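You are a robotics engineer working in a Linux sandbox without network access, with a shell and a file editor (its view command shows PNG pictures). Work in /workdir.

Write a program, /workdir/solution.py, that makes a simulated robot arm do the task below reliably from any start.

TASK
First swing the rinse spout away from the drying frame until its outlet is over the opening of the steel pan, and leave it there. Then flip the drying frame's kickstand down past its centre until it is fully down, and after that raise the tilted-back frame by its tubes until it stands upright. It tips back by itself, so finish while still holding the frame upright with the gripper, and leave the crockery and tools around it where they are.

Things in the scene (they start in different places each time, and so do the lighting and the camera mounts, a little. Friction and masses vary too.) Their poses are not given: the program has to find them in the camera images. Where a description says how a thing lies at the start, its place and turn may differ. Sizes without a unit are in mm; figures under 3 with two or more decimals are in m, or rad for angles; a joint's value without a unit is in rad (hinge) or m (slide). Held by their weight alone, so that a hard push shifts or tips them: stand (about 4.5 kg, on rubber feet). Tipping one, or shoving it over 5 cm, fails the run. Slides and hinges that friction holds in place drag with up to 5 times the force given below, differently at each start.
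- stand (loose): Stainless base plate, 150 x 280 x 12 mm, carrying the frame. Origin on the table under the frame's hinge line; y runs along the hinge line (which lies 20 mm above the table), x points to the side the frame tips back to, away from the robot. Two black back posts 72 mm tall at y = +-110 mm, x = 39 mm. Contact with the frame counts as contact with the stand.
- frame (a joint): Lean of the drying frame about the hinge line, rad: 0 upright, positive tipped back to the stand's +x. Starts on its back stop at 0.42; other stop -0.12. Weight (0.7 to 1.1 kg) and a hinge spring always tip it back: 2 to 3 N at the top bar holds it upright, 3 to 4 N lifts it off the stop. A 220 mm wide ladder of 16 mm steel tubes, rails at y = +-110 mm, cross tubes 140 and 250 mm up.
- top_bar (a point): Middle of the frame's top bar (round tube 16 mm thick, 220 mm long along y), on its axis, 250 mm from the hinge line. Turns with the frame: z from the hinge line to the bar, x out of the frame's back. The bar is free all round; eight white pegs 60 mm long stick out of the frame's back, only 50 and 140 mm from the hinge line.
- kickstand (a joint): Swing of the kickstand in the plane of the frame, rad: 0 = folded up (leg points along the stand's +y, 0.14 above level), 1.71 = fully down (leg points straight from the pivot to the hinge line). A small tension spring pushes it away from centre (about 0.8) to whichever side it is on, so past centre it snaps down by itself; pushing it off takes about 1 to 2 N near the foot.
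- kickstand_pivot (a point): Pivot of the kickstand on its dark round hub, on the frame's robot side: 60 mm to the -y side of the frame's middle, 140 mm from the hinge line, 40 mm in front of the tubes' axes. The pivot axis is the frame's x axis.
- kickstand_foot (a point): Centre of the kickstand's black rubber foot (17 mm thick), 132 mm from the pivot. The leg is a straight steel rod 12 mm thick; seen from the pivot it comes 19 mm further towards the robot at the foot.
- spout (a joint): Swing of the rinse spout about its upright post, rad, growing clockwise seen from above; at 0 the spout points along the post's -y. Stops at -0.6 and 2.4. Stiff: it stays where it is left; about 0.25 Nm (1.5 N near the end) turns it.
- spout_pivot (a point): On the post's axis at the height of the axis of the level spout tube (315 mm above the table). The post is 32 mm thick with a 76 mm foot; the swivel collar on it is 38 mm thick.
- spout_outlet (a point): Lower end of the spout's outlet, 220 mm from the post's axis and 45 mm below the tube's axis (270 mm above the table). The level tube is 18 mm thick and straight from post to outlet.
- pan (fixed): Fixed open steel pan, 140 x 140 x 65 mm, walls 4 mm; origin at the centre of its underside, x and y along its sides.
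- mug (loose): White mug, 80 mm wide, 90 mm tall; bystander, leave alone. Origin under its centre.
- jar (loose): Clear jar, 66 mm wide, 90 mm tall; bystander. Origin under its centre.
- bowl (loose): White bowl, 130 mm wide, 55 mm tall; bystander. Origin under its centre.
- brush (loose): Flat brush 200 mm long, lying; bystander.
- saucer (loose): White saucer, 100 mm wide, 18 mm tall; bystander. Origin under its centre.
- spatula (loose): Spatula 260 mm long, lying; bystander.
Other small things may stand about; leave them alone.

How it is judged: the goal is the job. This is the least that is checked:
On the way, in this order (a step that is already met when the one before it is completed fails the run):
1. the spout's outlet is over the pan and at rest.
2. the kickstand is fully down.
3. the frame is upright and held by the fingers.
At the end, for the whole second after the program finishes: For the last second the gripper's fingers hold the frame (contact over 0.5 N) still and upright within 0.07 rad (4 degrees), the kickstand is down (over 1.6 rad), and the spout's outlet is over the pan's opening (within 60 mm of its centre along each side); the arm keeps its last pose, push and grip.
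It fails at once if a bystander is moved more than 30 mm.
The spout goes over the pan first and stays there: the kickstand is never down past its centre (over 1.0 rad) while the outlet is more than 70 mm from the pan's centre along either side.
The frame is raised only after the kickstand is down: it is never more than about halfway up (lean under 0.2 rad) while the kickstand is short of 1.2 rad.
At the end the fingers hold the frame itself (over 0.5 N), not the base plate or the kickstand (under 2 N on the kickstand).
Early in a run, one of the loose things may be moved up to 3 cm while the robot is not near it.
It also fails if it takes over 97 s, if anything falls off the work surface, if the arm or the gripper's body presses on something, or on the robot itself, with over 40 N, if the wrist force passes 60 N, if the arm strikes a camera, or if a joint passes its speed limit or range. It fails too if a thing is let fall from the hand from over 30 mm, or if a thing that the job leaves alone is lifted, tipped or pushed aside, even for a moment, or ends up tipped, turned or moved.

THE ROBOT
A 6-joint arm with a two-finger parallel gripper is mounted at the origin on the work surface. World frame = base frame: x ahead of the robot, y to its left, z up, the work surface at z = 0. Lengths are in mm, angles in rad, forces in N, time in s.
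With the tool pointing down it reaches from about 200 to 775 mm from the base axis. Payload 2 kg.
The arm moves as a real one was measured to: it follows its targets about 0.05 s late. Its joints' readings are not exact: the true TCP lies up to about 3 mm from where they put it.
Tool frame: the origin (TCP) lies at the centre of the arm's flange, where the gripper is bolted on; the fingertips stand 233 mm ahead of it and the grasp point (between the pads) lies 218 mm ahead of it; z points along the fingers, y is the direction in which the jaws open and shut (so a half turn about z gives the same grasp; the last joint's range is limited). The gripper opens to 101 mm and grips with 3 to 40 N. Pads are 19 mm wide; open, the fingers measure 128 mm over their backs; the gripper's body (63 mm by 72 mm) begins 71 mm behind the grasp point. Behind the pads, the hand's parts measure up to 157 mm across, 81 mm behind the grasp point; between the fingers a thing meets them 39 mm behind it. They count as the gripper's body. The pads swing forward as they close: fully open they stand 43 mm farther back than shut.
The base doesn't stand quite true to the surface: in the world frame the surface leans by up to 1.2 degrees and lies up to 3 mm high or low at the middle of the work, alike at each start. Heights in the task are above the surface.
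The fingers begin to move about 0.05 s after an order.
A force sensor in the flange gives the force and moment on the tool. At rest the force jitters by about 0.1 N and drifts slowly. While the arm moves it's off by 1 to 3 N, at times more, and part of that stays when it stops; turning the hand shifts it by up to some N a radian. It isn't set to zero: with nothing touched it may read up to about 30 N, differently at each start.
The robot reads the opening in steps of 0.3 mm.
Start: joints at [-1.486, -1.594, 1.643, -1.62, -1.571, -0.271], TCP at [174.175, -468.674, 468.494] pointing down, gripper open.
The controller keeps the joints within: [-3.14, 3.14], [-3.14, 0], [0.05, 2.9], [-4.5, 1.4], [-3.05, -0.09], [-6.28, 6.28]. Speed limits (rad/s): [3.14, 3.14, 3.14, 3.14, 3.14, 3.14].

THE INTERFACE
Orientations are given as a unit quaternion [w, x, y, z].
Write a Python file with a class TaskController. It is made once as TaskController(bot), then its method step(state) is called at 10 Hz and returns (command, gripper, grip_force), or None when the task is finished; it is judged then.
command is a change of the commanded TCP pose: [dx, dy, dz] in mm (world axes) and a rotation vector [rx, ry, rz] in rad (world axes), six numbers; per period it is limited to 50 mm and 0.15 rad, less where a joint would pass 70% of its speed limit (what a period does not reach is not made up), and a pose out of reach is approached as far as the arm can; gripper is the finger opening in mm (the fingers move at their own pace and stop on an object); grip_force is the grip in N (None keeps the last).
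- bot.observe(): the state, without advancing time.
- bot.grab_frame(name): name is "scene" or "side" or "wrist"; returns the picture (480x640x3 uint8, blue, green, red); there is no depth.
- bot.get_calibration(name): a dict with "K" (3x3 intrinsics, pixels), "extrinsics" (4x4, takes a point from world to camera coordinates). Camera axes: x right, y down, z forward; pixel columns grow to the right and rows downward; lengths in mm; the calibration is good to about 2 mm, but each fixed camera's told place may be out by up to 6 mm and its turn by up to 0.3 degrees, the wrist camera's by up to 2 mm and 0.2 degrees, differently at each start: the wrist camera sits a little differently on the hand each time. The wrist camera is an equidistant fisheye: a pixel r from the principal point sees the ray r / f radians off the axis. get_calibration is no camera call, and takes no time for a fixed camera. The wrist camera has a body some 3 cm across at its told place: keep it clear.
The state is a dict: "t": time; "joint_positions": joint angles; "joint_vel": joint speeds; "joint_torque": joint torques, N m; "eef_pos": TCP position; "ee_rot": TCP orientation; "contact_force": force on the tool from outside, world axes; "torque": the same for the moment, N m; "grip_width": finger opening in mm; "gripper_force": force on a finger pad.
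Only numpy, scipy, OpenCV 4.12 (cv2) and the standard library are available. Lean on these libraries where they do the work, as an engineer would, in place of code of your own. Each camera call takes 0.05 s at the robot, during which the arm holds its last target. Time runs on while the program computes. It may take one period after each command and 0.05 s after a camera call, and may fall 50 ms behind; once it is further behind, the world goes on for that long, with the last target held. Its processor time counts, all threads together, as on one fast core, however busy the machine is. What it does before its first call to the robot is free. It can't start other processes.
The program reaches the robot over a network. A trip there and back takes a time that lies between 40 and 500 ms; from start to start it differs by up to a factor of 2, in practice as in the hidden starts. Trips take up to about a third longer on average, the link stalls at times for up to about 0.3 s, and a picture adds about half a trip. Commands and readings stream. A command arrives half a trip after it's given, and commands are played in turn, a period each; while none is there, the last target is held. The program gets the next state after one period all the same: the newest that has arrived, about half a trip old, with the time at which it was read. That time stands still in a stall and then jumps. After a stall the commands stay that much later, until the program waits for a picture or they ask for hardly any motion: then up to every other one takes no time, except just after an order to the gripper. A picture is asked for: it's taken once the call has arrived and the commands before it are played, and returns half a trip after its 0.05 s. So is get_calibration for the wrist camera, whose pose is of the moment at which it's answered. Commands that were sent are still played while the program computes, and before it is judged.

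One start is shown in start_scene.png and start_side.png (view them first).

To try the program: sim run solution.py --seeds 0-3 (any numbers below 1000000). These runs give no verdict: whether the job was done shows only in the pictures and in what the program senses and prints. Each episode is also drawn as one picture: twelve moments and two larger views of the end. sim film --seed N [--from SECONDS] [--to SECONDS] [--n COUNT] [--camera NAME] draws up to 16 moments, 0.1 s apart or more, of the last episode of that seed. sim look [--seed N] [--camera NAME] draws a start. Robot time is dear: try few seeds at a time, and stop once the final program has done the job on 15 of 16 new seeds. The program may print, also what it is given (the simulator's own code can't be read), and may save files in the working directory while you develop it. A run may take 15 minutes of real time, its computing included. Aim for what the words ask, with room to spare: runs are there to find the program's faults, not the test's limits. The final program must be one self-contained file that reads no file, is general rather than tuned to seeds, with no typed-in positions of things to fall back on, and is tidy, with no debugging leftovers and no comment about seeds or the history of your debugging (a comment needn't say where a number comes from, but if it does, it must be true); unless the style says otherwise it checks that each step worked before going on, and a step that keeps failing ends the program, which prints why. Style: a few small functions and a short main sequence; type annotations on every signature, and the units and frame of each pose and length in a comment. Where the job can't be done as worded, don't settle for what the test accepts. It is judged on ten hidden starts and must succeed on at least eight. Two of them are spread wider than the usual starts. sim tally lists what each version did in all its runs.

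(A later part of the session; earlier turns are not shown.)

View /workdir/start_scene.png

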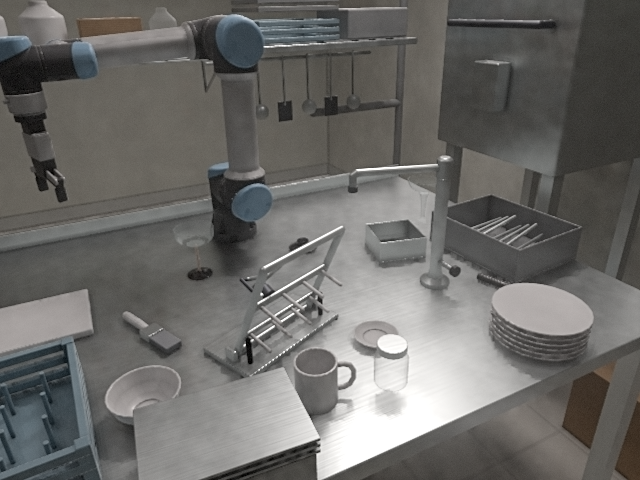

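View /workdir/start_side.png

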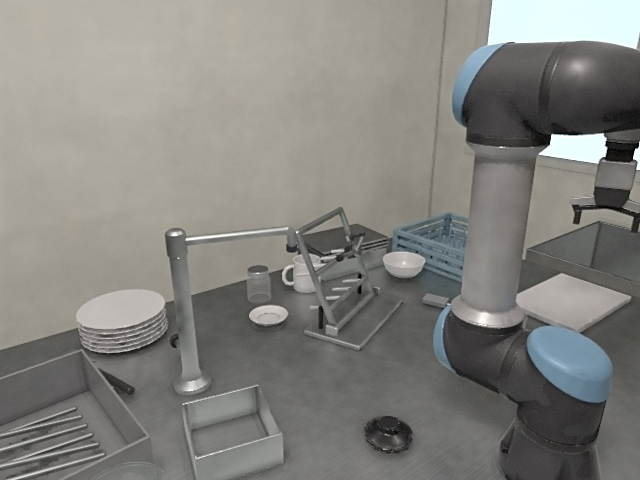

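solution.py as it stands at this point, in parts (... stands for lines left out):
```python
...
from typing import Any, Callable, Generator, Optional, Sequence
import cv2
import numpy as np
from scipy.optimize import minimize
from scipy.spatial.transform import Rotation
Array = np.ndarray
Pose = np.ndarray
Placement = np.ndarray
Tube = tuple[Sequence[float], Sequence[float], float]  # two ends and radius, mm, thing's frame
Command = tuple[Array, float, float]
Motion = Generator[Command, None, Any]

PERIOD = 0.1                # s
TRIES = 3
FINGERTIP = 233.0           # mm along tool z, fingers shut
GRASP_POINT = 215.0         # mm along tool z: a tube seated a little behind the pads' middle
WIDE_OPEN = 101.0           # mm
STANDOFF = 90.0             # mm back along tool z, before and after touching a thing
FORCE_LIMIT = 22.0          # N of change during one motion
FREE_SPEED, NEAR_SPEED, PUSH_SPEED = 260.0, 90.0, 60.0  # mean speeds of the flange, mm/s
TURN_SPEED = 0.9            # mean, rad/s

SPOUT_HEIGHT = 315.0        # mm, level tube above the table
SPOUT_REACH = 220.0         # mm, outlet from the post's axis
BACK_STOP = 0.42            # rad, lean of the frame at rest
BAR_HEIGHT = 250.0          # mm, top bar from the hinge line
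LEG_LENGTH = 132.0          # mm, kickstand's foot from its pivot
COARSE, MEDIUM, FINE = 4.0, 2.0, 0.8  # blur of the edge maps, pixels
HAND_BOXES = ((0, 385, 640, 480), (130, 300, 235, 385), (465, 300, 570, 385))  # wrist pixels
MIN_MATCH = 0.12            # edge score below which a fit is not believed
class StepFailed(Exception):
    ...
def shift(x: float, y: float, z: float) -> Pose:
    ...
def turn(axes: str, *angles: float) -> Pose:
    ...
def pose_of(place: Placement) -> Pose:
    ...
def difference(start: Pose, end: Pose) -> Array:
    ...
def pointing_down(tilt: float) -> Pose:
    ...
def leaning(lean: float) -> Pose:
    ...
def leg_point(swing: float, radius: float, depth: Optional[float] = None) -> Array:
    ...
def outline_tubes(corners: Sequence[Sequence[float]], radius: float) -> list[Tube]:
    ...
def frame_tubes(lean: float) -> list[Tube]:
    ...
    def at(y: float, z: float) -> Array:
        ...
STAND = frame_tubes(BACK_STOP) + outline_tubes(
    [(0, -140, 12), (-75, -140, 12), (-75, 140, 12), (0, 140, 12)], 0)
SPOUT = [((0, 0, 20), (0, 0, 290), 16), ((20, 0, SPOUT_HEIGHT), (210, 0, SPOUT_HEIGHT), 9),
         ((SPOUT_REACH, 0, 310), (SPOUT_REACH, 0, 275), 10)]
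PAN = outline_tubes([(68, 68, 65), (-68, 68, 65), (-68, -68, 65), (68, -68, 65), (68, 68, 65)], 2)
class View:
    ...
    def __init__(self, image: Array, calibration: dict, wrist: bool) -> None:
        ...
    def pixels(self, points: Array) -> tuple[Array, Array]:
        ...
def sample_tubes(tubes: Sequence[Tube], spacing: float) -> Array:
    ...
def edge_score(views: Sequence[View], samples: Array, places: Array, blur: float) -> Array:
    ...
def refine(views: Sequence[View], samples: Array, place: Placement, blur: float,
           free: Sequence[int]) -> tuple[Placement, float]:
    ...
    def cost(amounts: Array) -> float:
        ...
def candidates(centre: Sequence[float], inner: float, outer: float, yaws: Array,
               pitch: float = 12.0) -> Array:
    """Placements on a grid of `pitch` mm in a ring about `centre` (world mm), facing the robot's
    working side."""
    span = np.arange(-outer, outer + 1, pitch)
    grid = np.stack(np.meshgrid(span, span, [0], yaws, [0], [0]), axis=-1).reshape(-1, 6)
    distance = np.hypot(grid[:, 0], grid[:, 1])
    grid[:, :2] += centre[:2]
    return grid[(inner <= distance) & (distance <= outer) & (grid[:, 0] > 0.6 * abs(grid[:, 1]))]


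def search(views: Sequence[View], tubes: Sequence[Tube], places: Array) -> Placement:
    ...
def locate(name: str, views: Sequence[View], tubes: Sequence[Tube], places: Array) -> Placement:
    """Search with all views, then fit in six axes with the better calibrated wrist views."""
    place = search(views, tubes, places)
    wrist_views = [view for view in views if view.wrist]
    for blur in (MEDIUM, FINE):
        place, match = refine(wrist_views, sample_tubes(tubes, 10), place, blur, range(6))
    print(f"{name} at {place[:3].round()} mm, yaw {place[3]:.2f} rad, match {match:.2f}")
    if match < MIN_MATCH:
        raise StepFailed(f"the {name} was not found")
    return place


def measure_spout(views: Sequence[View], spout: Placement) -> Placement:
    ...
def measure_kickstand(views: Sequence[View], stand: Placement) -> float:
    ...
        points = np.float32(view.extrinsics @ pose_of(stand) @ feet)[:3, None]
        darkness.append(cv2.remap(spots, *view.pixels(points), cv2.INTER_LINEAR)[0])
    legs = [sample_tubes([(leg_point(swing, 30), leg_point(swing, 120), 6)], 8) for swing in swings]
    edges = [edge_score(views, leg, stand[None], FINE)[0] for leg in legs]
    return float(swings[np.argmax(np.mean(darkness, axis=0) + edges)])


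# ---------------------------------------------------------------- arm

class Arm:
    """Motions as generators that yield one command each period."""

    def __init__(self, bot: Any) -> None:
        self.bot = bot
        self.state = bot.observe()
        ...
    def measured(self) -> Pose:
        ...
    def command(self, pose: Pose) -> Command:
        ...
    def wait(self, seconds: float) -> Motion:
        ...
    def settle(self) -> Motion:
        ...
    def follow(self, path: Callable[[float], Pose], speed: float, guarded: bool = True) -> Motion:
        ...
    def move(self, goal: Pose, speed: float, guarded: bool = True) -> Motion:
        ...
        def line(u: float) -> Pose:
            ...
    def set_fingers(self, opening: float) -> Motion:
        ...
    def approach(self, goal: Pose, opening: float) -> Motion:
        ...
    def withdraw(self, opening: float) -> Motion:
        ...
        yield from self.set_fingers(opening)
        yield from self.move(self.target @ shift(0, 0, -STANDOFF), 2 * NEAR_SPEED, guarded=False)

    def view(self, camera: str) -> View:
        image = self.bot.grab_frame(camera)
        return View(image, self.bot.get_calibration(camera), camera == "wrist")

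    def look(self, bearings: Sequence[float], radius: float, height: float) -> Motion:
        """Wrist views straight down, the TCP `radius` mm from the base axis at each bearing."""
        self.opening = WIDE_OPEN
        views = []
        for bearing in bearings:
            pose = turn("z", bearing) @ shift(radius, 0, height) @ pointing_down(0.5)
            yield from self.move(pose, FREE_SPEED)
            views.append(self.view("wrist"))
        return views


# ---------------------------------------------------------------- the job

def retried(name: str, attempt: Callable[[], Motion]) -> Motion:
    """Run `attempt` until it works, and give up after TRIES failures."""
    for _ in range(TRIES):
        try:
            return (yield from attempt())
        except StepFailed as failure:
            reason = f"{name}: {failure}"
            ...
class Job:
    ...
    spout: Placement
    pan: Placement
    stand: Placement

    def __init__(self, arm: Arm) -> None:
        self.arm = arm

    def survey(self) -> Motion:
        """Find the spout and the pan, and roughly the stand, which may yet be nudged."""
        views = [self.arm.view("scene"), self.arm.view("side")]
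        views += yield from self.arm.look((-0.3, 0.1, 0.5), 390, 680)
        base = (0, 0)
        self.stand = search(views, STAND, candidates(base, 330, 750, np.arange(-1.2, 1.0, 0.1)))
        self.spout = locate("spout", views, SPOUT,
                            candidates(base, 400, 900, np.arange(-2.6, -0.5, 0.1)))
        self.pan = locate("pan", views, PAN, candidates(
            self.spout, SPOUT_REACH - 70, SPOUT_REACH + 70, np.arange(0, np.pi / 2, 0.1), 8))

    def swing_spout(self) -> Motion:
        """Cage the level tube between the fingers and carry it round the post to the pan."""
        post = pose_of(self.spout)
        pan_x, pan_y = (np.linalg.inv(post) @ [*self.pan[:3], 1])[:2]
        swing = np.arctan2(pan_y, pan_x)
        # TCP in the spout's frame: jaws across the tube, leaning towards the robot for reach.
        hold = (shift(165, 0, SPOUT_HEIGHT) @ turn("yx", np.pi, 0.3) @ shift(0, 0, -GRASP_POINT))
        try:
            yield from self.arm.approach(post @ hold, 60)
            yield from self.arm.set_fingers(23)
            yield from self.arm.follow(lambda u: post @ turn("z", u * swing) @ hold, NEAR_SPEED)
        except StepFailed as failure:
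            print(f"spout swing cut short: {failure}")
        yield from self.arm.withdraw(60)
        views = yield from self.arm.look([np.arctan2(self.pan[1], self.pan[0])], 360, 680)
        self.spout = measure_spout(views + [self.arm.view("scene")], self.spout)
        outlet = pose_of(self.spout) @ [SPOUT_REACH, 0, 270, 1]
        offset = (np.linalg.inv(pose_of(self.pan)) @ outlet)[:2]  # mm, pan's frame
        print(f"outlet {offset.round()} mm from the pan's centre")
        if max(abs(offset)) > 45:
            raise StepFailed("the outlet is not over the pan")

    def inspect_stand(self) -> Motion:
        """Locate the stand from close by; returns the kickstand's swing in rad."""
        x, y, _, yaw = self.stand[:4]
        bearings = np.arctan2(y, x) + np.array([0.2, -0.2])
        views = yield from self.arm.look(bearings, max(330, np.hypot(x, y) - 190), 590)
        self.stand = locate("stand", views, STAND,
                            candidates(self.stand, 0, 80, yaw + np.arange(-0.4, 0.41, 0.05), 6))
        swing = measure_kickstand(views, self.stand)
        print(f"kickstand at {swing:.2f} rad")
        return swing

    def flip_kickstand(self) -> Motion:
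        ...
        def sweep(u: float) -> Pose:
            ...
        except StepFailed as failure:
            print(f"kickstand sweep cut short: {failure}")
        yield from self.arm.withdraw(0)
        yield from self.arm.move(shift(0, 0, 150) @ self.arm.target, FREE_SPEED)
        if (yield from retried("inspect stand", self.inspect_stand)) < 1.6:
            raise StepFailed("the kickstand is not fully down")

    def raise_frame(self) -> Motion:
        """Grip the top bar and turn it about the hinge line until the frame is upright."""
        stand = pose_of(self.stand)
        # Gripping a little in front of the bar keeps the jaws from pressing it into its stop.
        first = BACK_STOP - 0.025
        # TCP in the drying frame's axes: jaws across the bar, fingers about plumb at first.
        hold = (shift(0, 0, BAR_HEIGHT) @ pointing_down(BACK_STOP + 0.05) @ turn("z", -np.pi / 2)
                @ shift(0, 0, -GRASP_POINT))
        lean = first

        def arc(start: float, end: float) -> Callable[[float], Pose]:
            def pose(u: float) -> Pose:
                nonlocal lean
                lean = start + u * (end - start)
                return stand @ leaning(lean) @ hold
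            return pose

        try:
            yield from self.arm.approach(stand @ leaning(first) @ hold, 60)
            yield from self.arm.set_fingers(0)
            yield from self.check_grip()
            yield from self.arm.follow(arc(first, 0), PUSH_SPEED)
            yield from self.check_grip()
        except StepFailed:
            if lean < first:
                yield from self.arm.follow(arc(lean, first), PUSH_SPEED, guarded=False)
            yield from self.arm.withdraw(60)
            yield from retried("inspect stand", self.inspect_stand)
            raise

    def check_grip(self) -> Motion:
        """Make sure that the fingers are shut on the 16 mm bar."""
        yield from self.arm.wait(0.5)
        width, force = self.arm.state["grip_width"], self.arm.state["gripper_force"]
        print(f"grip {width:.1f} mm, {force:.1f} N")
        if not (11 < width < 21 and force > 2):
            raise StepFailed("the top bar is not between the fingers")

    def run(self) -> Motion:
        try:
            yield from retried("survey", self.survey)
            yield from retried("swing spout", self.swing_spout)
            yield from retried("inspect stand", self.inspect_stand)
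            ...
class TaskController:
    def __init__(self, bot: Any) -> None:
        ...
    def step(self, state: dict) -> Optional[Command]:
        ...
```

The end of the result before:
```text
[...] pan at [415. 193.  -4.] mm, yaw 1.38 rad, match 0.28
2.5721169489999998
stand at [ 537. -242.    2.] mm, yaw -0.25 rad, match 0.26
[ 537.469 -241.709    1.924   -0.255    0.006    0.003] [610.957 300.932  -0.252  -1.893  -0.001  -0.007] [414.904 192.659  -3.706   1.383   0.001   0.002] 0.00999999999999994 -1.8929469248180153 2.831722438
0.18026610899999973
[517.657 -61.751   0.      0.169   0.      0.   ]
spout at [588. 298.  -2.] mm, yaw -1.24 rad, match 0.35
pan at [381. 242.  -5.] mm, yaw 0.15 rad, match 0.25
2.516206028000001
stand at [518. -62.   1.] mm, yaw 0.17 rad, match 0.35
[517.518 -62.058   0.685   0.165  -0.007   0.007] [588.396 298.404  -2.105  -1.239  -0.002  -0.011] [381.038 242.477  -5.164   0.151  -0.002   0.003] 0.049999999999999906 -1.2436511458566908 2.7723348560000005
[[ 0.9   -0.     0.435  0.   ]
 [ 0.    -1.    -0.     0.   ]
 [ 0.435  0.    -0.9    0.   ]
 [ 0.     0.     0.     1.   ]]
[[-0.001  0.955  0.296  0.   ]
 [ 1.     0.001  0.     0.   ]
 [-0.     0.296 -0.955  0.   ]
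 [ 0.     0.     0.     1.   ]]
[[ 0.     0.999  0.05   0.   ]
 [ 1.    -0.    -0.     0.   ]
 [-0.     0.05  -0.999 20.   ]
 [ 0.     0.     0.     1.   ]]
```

```bash
cd /workdir; cat > dev/wrap.txt <<'E'

import pickle as _pk, time as _tm, builtins as _b
_LOG={"views":[],"states":[],"msg":[]}
_V=View.__init__
def _vi(s,image,calibration,wrist):
    _LOG["views"].append(("wrist" if wrist else "fixed",image,calibration)); _V(s,image,calibration,wrist)
View.__init__=_vi
def print(*a):
    t=_LOG["states"][-1]["t"] if _LOG["states"] else 0
    _b.print(f"[{t:5.1f}]",*a); _LOG["msg"].append((t,*a))
_TC=TaskController
class TaskController(_TC):
    def __init__(s,bot):
        s.arm=Arm(bot); s.job=Job(s.arm); s.commands=s.job.run()
    def step(s,state):
        _LOG["states"].append(dict(state)); c=super().step(state)
        if c is None:
            v=[s.arm.view("scene"),s.arm.view("side")]
            if hasattr(s.job,"stand"):
                ls=np.arange(-.15,.5,.01)
                for w in ([v[0]],[v[1]],v):
                    sc=[edge_score(w,sample_tubes(frame_tubes(l),10),s.job.stand[None],MEDIUM)[0] for l in ls]
                    print("visual lean",round(ls[np.argmax(sc)],2),round(max(sc),2))
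                _LOG["stand"]=s.job.stand
            _pk.dump(_LOG,open(f"data/r{_tm.time_ns()}.pkl","wb"))
        return c
E
cat solution.py dev/wrap.txt > dev/logged.py; sim run dev/logged.py --seeds 0-1
```

```text
seed 0: ran (50.03 s, 4.06 s of it while the program computed)
  peaks (forces smoothed over 0.04 s; joint_speed as a share of its limit): {'wrist_N': 13.15, 'joint_speed': 0.32}
  printed:
    [  6.7] spout at [611. 301.  -1.] mm, yaw -1.89 rad, match 0.26
    [  6.7] pan at [415. 193.  -4.] mm, yaw 1.38 rad, match 0.28
    [ 19.1] outlet [-1. -5.] mm from the pan's centre
    [ 23.7] stand at [ 536. -244.   -1.] mm, yaw -0.26 rad, match 0.31
    [ 23.7] kickstand at 0.02 rad
    [ 37.0] stand at [ 536. -244.    5.] mm, yaw -0.25 rad, match 0.30
    [ 37.0] kickstand at 1.70 rad
    [ 43.6] grip 15.2 mm, 14.0 N
    [ 47.6] grip 15.2 mm, 13.7 N
    [ 47.6] done: holding the frame upright
    [ 47.6] visual lean -0.04 0.21
    [ 47.6] visual lean 0.0 0.16
    [ 47.6] visual lean -0.02 0.18
seed 1: ran (49.07 s, 4.05 s of it while the program computed)
  peaks (forces smoothed over 0.04 s; joint_speed as a share of its limit): {'wrist_N': 10.31, 'joint_speed': 0.37}
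  printed:
    [  6.2] spout at [602. 385.  -3.] mm, yaw -1.24 rad, match 0.22
    [  6.2] pan at [401. 346.  -6.] mm, yaw 0.19 rad, match 0.32
    [ 20.9] outlet [-17.  -3.] mm from the pan's centre
    [ 24.8] stand at [461. -91.   2.] mm, yaw -0.10 rad, match 0.28
    [ 24.8] kickstand at -0.00 rad
    [ 36.5] stand at [460. -92.   1.] mm, yaw -0.11 rad, match 0.29
    [ 36.5] kickstand at 1.71 rad
    [ 42.8] grip 15.2 mm, 14.4 N
    [ 46.8] grip 15.2 mm, 14.1 N
    [ 46.8] done: holding the frame upright
    [ 46.8] visual lean 0.02 0.3
    [ 46.8] visual lean -0.02 0.21
    [ 46.8] visual lean -0.01 0.25
seed 0 drawn, picture: /workdir/pics/film_7_0.png
seed 1 drawn, picture: /workdir/pics/film_7_1.png
2 run
```

View /workdir/pics/film_7_0.png

```bash
cd /workdir; cat > dev/plot.py <<'E'
import pickle,glob,sys,numpy as np,cv2
fs=sorted(glob.glob('data/r*.pkl'))[-int(sys.argv[1]):]
rows=[]
for f in fs:
    L=pickle.load(open(f,'rb'));S=L["states"];t=np.array([s["t"] for s in S]);F=np.array([s["contact_force"] for s in S]);F-=F[0]
    im=np.full((300,1800,3),255,np.uint8)
    for g in range(-15,16,5): cv2.line(im,(0,150-g*9),(1800,150-g*9),(220,220,220))
    for k in range(0,60,5): cv2.putText(im,str(k),(k*30,295),0,.4,(0,0,0))
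    for y,c in [(F[:,0],(0,0,255)),(F[:,1],(0,160,0)),(F[:,2],(255,0,0)),(np.array([s["grip_width"] for s in S])/10-15,(0,0,0)),(np.array([s["eef_pos"][2] for s in S])/40-5,(150,150,150))]:
        cv2.polylines(im,[np.int32(np.c_[t*30,150-y*9])],False,c)
    rows.append(im);q=np.array([s["joint_positions"] for s in S]);print(q.min(0).round(2),q.max(0).round(2))
cv2.imwrite('a.png',np.vstack(rows))
E
python3 dev/plot.py 2; sim film --seed 0 --from 25 --to 32 --n 12 --camera side
```

View /workdir/a.png

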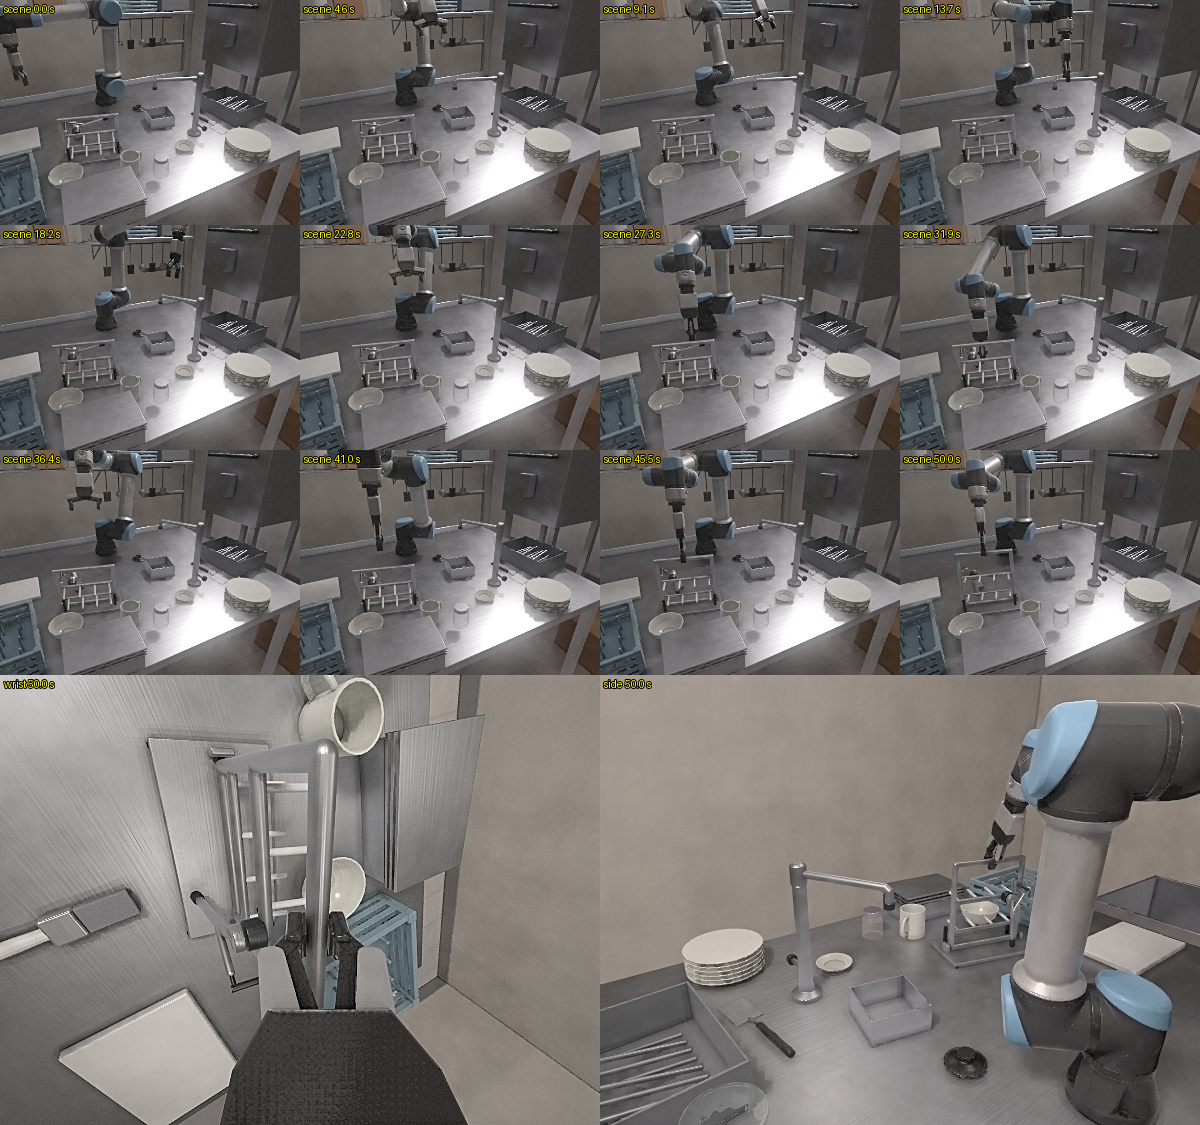

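```text
[-1.49 -2.15  0.83 -2.56 -1.88 -2.06] [ 0.64 -1.22  2.47 -1.06 -1.28  0.46]
[-1.49 -2.01  0.93 -2.62 -1.87 -2.04] [ 0.42 -1.18  2.17 -1.32 -1.33 -0.09]
picture: /workdir/pics/part_0_0.png
```

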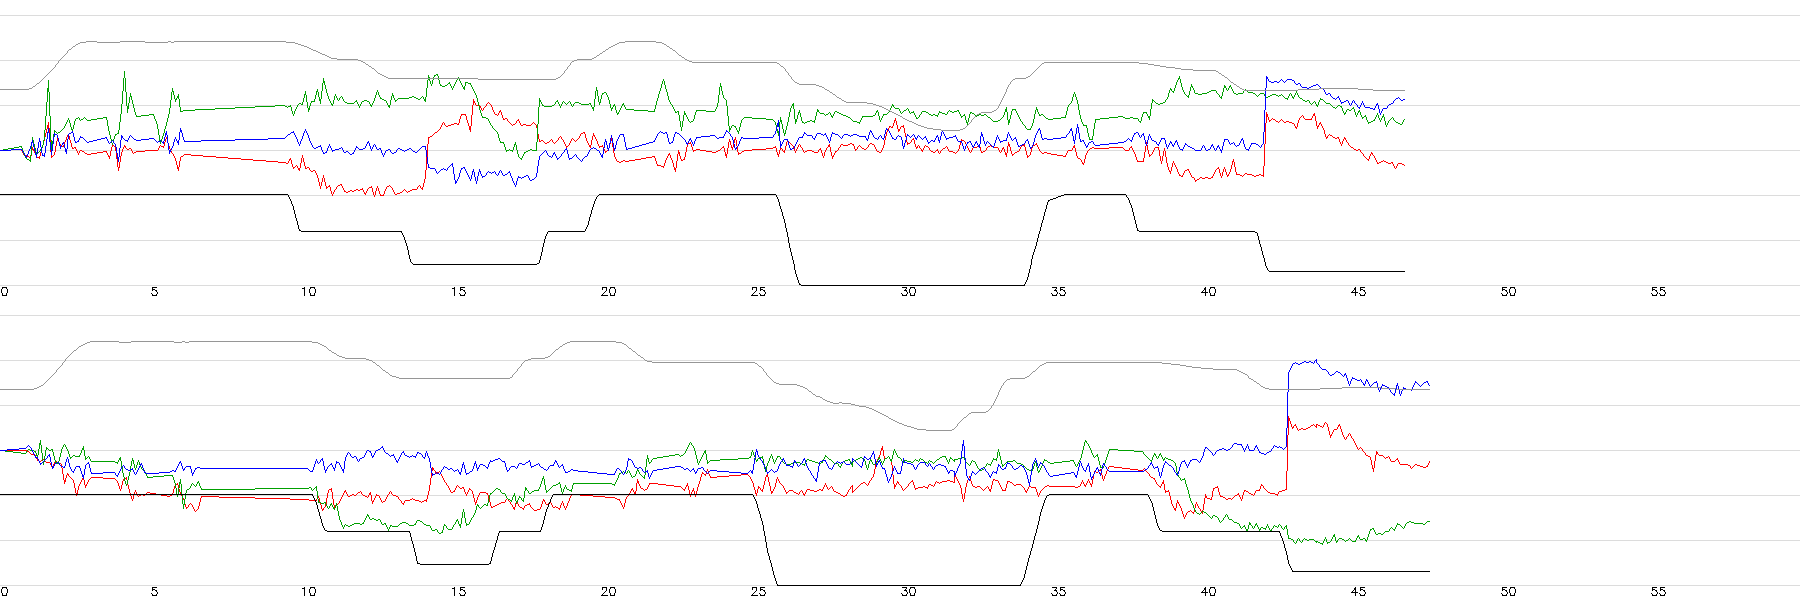

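View /workdir/pics/part_0_0.png

```bash
cd /workdir; sim film --seed 1 --from 26.5 --to 32 --n 12 --camera wrist; cp pics/part_*_1.png b.png 2>/dev/null; ls -t pics | head -3
```

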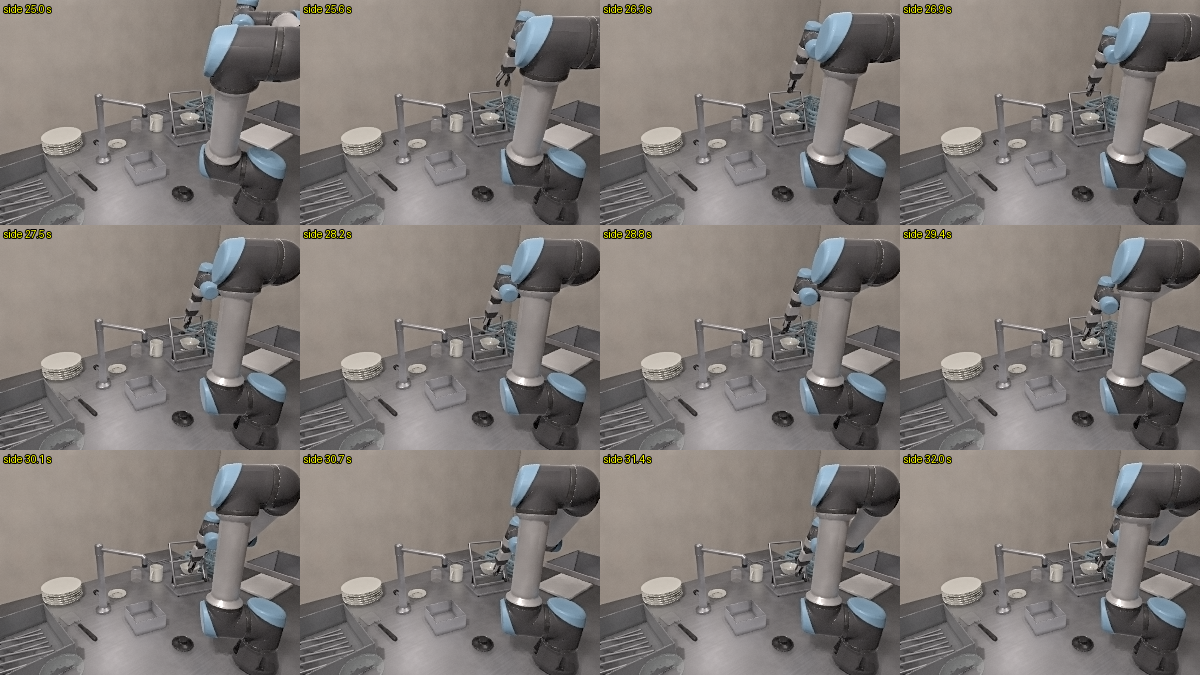

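```text
picture: /workdir/pics/part_1_1.png
part_1_1.png
part_0_0.png
film_7_1.png
```

View /workdir/pics/part_1_1.png

```bash
cd /workdir; cat > dev/t4.py <<'E'
import sys;sys.path.insert(0,'.')
from solution import *
import pickle,glob
np.set_printoptions(precision=3,suppress=True)
rows=[]
for f in sorted(glob.glob('data/r*.pkl'))[-int(sys.argv[1]):]:
    L=pickle.load(open(f,'rb'));V=[View(im,c,n=="wrist") for n,im,c in L["views"]];st=L["stand"]
    for vs in (V[7:9],V[9:11]):
        for k in range(4):
            p=st+np.r_[np.random.randn(2)*3,0,0,0,0];p[[2,4,5]]=0
            for b in (MEDIUM,FINE): p,m=refine(vs,sample_tubes(STAND,10),p,b,range(6))
            print(p,round(m,3),(pose_of(p)@leaning(.42)@[0,0,250,1])[:3].round(1))
        print()
    rows.append(np.hstack([L["views"][i][1] for i in (5,9,10)]))
cv2.imwrite('a.png',np.vstack(rows))
E
python3 dev/t4.py 2
```

View /workdir/a.png

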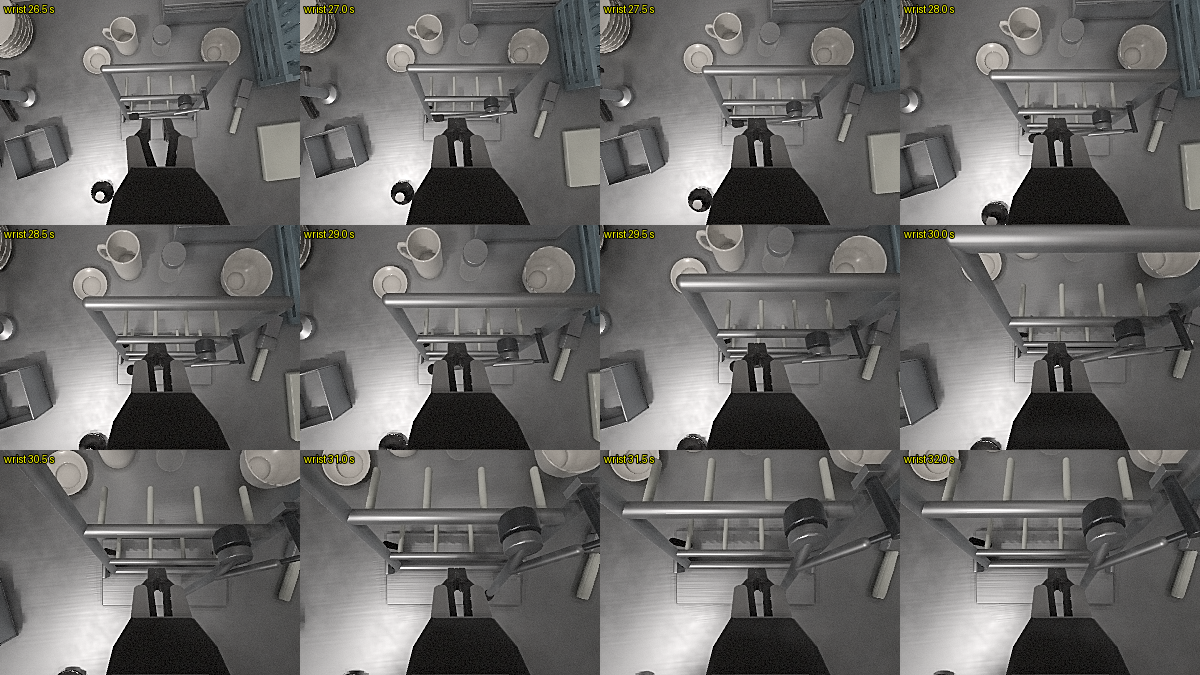

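```text
[460.619 -91.347   1.479  -0.105  -0.004   0.008] 0.281 [ 564.  -101.1  249. ]
[460.617 -90.797   1.722  -0.104  -0.      0.007] 0.282 [ 563.8 -101.3  249.3]
[460.471 -92.389   1.23   -0.103  -0.007   0.009] 0.28 [ 564.  -101.   248.7]
[460.602 -91.057   0.916  -0.104  -0.002   0.008] 0.281 [ 564.  -101.2  248.4]

[460.501 -91.1     1.004  -0.105  -0.003   0.009] 0.287 [ 564.  -101.1  248.4]
[460.549 -91.216   1.12   -0.107  -0.004   0.008] 0.286 [ 563.9 -101.   248.6]
[460.488 -91.416   0.753  -0.107  -0.006   0.009] 0.286 [ 564.1 -100.9  248.1]
[460.544 -91.166   0.964  -0.105  -0.003   0.008] 0.287 [ 564.  -101.2  248.4]

[ 536.646 -243.228   -0.63    -0.255    0.003    0.018] 0.307 [ 639.7 -269.7  245.7]
[ 536.665 -243.255   -0.625   -0.255    0.003    0.018] 0.308 [ 639.7 -269.7  245.8]
[ 536.662 -243.2     -0.602   -0.255    0.003    0.018] 0.308 [ 639.7 -269.8  245.8]
[ 536.722 -243.396   -2.031   -0.254   -0.007   -0.007] 0.248 [ 633.6 -267.3  247.1]

[ 536.475 -244.071    4.083   -0.254   -0.008    0.005] 0.296 [ 636.4 -267.8  252. ]
[ 536.618 -242.919    1.266   -0.252    0.002    0.011] 0.286 [ 638.2 -268.8  248.4]
[ 536.378 -244.202    4.432   -0.254   -0.008    0.005] 0.296 [ 636.4 -267.8  252.4]
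[ 536.842 -242.743    3.783   -0.254    0.001    0.004] 0.29 [ 636.6 -268.5  251.6]
```

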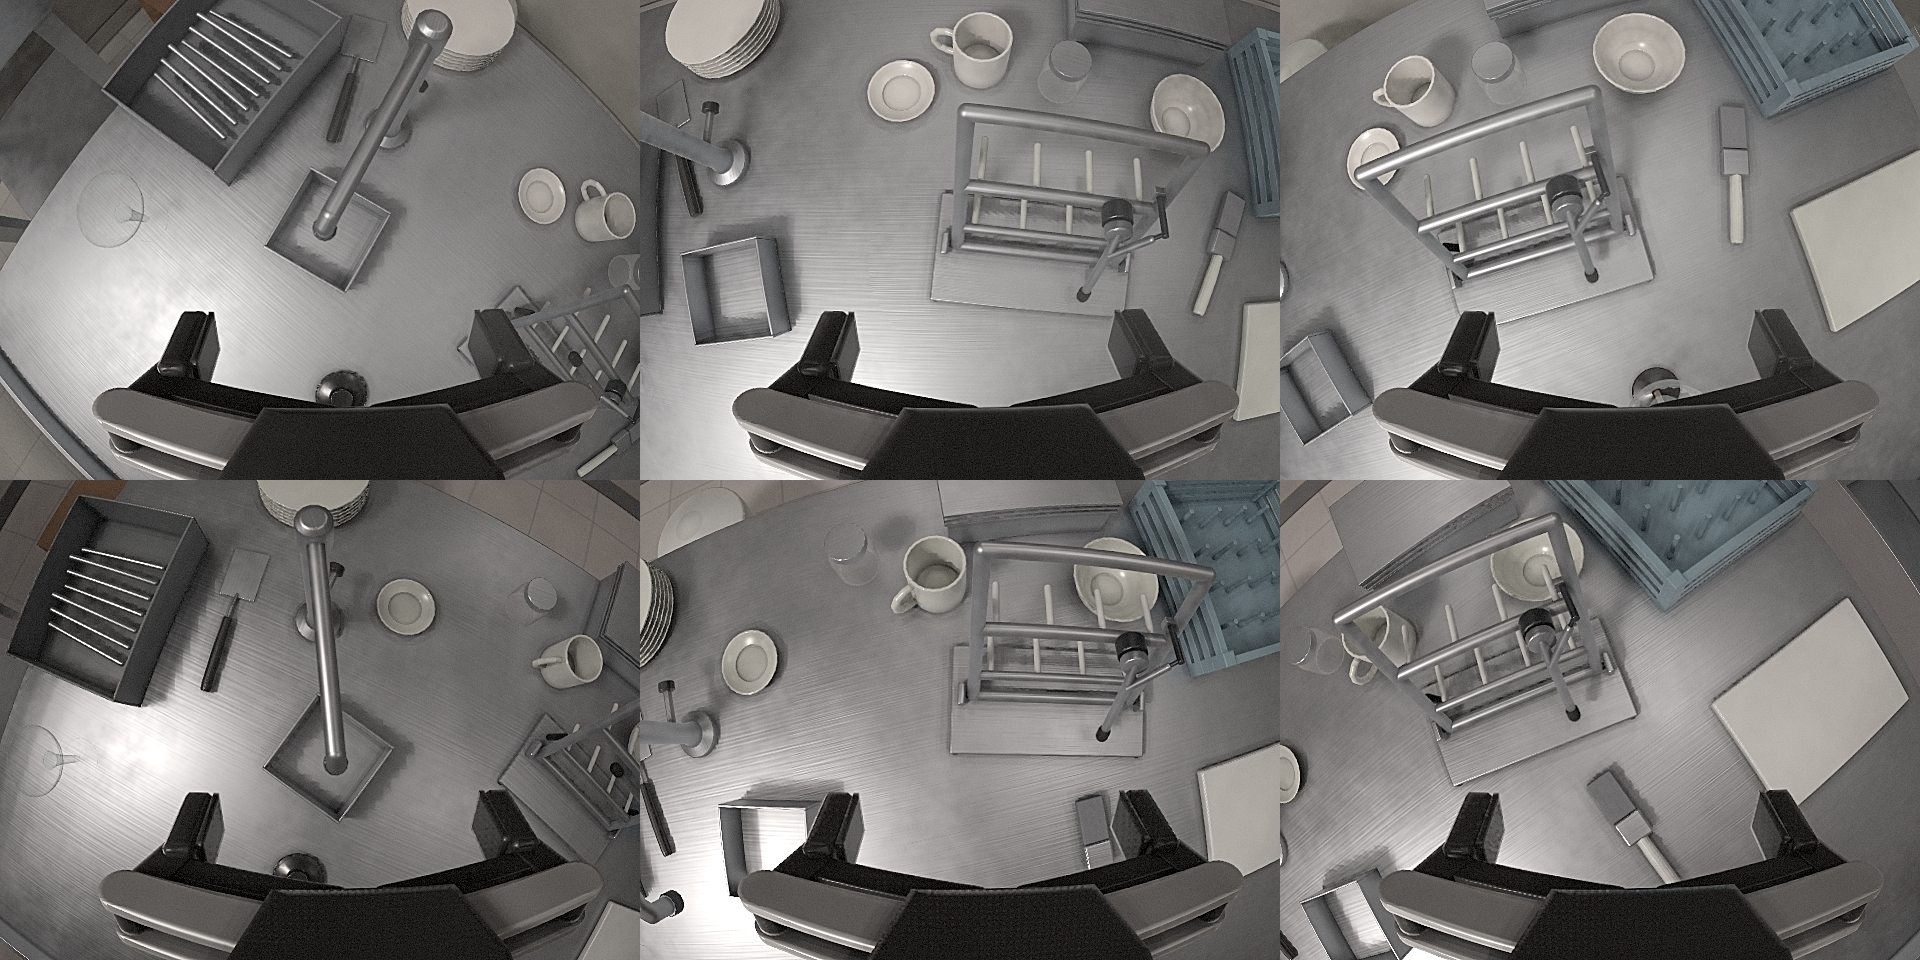

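```bash
cd /workdir; python3 - <<'E'
s=open('solution.py').read()
def rep(a,b):
    global s
    assert s.count(a)==1,a
    s=s.replace(a,b)
def between(a,b,new):
    global s
    i=s.index(a);j=s.index(b,i);s=s[:i]+new+s[j:]
rep('''    """Placements on a grid of `pitch` mm in a ring about `centre` (world mm), facing the robot's
    working side."""''','''    """Placements `pitch` mm apart in a ring about `centre` (world mm), ahead of the robot."""''')
rep("grid[:, 0] > 0.6 * abs","grid[:, 0] > 0.4 * abs")
rep("    for blur in (MEDIUM, FINE):\n        place, match","    for blur in (MEDIUM, FINE, FINE):\n        place, match")
rep('''# ---------------------------------------------------------------- arm
''','''def measure_lean(views: Sequence[View], stand: Placement) -> float:
    """The drying frame's lean in rad."""
    def match(lean: float) -> float:
        return edge_score(views, sample_tubes(frame_tubes(lean), 10), stand[None], MEDIUM)[0]
    return float(max(np.arange(-0.12, BACK_STOP + 0.01, 0.01), key=match))


# ---------------------------------------------------------------- arm
''')
between('    def look(self','\n\n# ---------------------------------------------------------------- the job','''    def look(self, about: Sequence[float], offsets: Sequence[float], inset: float,
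             height: float) -> Motion:
        """Wrist views from above, at `offsets` rad round the base from `about` (world mm).

        The TCP stays `inset` mm nearer to the base axis than `about`, at z = `height` mm.
        """
        self.opening = WIDE_OPEN
        bearing = np.arctan2(about[1], about[0])
        radius = max(MIN_LOOK_RADIUS, np.hypot(about[0], about[1]) - inset)
        views = []
        for offset in offsets:
            pose = turn("z", bearing + offset) @ shift(radius, 0, height) @ pointing_down(0.5)
            yield from self.move(pose, FREE_SPEED)
            views.append(self.view("wrist"))
        return views
''')
rep('FORCE_LIMIT =','MIN_LOOK_RADIUS = 330.0     # mm, TCP from the base axis\nFORCE_LIMIT =')
between('    def survey(self','    def swing_spout','''    def survey(self) -> Motion:
        """Find the spout and the pan, and roughly the stand, which may yet be nudged."""
        fixed = [self.arm.view("scene"), self.arm.view("side")]
        wide = fixed + (yield from self.arm.look((390, 0), (-0.35, 0.0, 0.35), 0, 680))
        base = (0, 0)
        self.stand = search(wide, STAND, candidates(base, 330, 750, np.arange(-1.2, 1.0, 0.1)))
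        rough = search(wide, SPOUT, candidates(base, 400, 900, np.arange(-2.6, -0.5, 0.1)))
        close = fixed + (yield from self.arm.look(rough, (0.05, -0.25), 320, 680))
        self.spout = locate("spout", close, SPOUT,
                            candidates(rough, 0, 48, rough[3] + np.arange(-0.4, 0.41, 0.05), 6))
        self.pan = locate("pan", close, PAN, candidates(
            self.spout, SPOUT_REACH - 70, SPOUT_REACH + 70, np.arange(0, np.pi / 2, 0.1), 8))

''')
rep('''        hold = (shift(165, 0, SPOUT_HEIGHT) @ turn("yx", np.pi, 0.3) @ shift(0, 0, -GRASP_POINT))''','''        hold = shift(165, 0, SPOUT_HEIGHT) @ turn("yx", np.pi, 0.3) @ shift(0, 0, -GRASP_POINT)''')
rep('''self.arm.look([np.arctan2(self.pan[1], self.pan[0])], 360, 680)''','''self.arm.look(self.pan, (0,), 120, 680)''')
between('        x, y, _, yaw = self.stand[:4]','        swing = measure_kickstand','''        views = yield from self.arm.look(self.stand, (0.2, -0.2), 190, 590)
        yaws = self.stand[3] + np.arange(-0.4, 0.41, 0.05)
        self.stand = locate("stand", views, STAND, candidates(self.stand, 0, 84, yaws, 6))
''')
between('    def raise_frame','    def check_grip','''    def raise_frame(self) -> Motion:
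        """Grip the top bar and turn it about the hinge line until the frame is upright."""
        stand = pose_of(self.stand)
        # Gripping a little in front of the bar keeps the jaws from pressing it into its stop.
        first = BACK_STOP - 0.025
        # TCP in the drying frame's axes: jaws across the bar, fingers about plumb at first.
        hold = (shift(0, 0, BAR_HEIGHT) @ pointing_down(BACK_STOP + 0.05) @ turn("z", -np.pi / 2)
                @ shift(0, 0, -GRASP_POINT))

        def arc(start: float, end: float) -> Callable[[float], Pose]:
            return lambda u: stand @ leaning(start + u * (end - start)) @ hold

        gripped = False
        try:
            yield from self.arm.approach(stand @ leaning(first) @ hold, 60)
            yield from self.arm.set_fingers(0)
            yield from self.check_grip()
            gripped = True
            yield from self.arm.follow(arc(first, 0), PUSH_SPEED)
            self.check_upright()
            yield from self.check_grip()
        except StepFailed:
            if gripped:  # Lay the frame back on its stop before letting go.
                frame = np.linalg.inv(stand) @ self.arm.target @ np.linalg.inv(hold)
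                lean = np.arctan2(frame[0, 2], frame[2, 2])
                yield from self.arm.follow(arc(lean, first), PUSH_SPEED, guarded=False)
            yield from self.arm.withdraw(60)
            yield from retried("inspect stand", self.inspect_stand)
            raise

    def check_upright(self) -> None:
        """A coarse check with the fixed cameras; the arm's own pose is the finer measure."""
        lean = measure_lean([self.arm.view("scene"), self.arm.view("side")], self.stand)
        print(f"frame seen at a lean of {lean:.2f} rad")
        if lean > 0.12:
            raise StepFailed("the frame did not come up")

''')
open('solution.py','w').write(s)
w=open('dev/wrap.txt').read()
w=w.replace('''print("visual lean",round(ls[np.argmax(sc)],2),round(max(sc),2))''','''print("visual lean",round(ls[np.argmax(sc)],2),round(max(sc),2),"rival",round(max(np.array(sc)[ls>.12]),2))''')
open('dev/wrap.txt','w').write(w)
E
cat solution.py dev/wrap.txt > dev/logged.py; sim run dev/logged.py --seeds 4-7; python3 dev/plot.py 4
```

View /workdir/a.png

```text
seed 4: ran (52.89 s, 4.79 s of it while the program computed)
  peaks (forces smoothed over 0.04 s; joint_speed as a share of its limit): {'wrist_N': 11.25, 'joint_speed': 0.34}
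  printed:
    [ 11.6] spout at [673. 215.  -5.] mm, yaw -1.50 rad, match 0.29
    [ 11.6] pan at [482. 147.  -6.] mm, yaw 0.30 rad, match 0.35
    [ 23.5] outlet [-17.   2.] mm from the pan's centre
    [ 27.1] stand at [ 520. -177.    2.] mm, yaw -0.70 rad, match 0.30
    [ 27.1] kickstand at -0.00 rad
    [ 40.0] stand at [ 519. -177.    2.] mm, yaw -0.70 rad, match 0.32
    [ 40.0] kickstand at 1.70 rad
    [ 46.1] grip 15.2 mm, 14.6 N
    [ 49.5] frame seen at a lean of -0.02 rad
    [ 50.7] grip 15.2 mm, 14.4 N
    [ 50.7] done: holding the frame upright
    [ 50.7] visual lean -0.01 0.31 rival 0.09
    [ 50.7] visual lean -0.09 0.22 rival 0.13
    [ 50.7] visual lean -0.02 0.25 rival 0.11
seed 5: stopped at 97.01 s: out of time (97.01 s, 4.69 s of it while the program computed)
  peaks (forces smoothed over 0.04 s; joint_speed as a share of its limit): {'wrist_N': 32.82, 'joint_speed': 0.4}
  printed:
    [ 12.9] spout at [614. 231.  -5.] mm, yaw -1.42 rad, match 0.34
    [ 12.9] pan at [388. 247.  -7.] mm, yaw 0.19 rad, match 0.30
    [ 27.3] outlet [ 3. -0.] mm from the pan's centre
    [ 31.8] stand at [412. -46.  -0.] mm, yaw 0.23 rad, match 0.31
    [ 31.8] kickstand at -0.00 rad
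    [ 45.2] stand at [411. -46.  -1.] mm, yaw 0.23 rad, match 0.28
    [ 45.2] kickstand at 1.71 rad
    [ 52.4] grip 15.2 mm, 14.4 N
    [ 68.4] inspect stand: the arm did not reach its target
    [ 70.7] stand at [411. -46.  -1.] mm, yaw 0.23 rad, match 0.29
    [ 70.7] kickstand at 1.71 rad
    [ 70.7] raise frame: the arm did not reach its target
    [ 77.8] grip 15.2 mm, 14.3 N
    [ 93.9] inspect stand: the arm did not reach its target
seed 6: ran (55.43 s, 4.83 s of it while the program computed)
  peaks (forces smoothed over 0.04 s; joint_speed as a share of its limit): {'wrist_N': 11.91, 'joint_speed': 0.34}
  printed:
    [ 11.8] spout at [570. 363.  -3.] mm, yaw -1.27 rad, match 0.35
    [ 11.8] pan at [350. 356.  -6.] mm, yaw 0.33 rad, match 0.28
    [ 25.4] outlet [-1. -2.] mm from the pan's centre
    [ 29.5] stand at [608. -48.   5.] mm, yaw 0.38 rad, match 0.28
    [ 29.5] kickstand at -0.02 rad
    [ 41.8] stand at [608. -48.   4.] mm, yaw 0.38 rad, match 0.28
    [ 41.8] kickstand at 1.71 rad
    [ 48.7] grip 15.2 mm, 14.1 N
    [ 52.1] frame seen at a lean of 0.02 rad
    [ 53.3] grip 15.2 mm, 13.8 N
    [ 53.3] done: holding the frame upright
    [ 53.3] visual lean 0.03 0.31 rival 0.13
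    [ 53.3] visual lean 0.01 0.17 rival 0.07
    [ 53.3] visual lean 0.02 0.24 rival 0.1
seed 7: ran (60.45 s, 4.62 s of it while the program computed)
  peaks (forces smoothed over 0.04 s; joint_speed as a share of its limit): {'wrist_N': 11.17, 'joint_speed': 0.4}
  printed:
    [ 13.4] spout at [539. 336.  -3.] mm, yaw -1.56 rad, match 0.38
    [ 13.4] pan at [328. 325.  -8.] mm, yaw 0.33 rad, match 0.28
    [ 26.8] outlet [-12.   0.] mm from the pan's centre
    [ 31.8] stand at [ 464. -139.    3.] mm, yaw 0.29 rad, match 0.34
    [ 31.8] kickstand at 0.05 rad
    [ 45.5] stand at [ 465. -141.    3.] mm, yaw 0.29 rad, match 0.36
    [ 45.5] kickstand at 1.70 rad
    [ 52.8] grip 15.2 mm, 14.1 N
    [ 56.4] frame seen at a lean of 0.02 rad
    [ 58.0] grip 15.2 mm, 13.9 N
    [ 58.0] done: holding the frame upright
    [ 58.0] visual lean 0.02 0.26 rival 0.15
    [ 58.0] visual lean 0.03 0.2 rival 0.11
    [ 58.0] visual lean 0.02 0.23 rival 0.13
seed 4 drawn, picture: /workdir/pics/film_11_4.png
seed 5 drawn, picture: /workdir/pics/film_11_5.png
seed 6 drawn, picture: /workdir/pics/film_11_6.png
seed 7 drawn, picture: /workdir/pics/film_11_7.png
4 run
[-1.49 -2.01  0.93 -2.62 -1.87 -2.04] [ 0.42 -1.18  2.17 -1.32 -1.33 -0.09]
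[-1.49 -2.1   1.09 -2.71 -1.88 -1.79] [ 0.29 -1.29  2.3  -1.31 -1.34  0.23]
[-1.49 -1.98  0.79 -2.48 -1.88 -2.37] [ 0.67 -1.11  2.06 -0.98 -1.22  0.66]
[-1.49 -2.15  0.99 -2.35 -1.88 -2.66] [ 0.65 -1.35  2.33 -1.05 -1.15  0.63]
```

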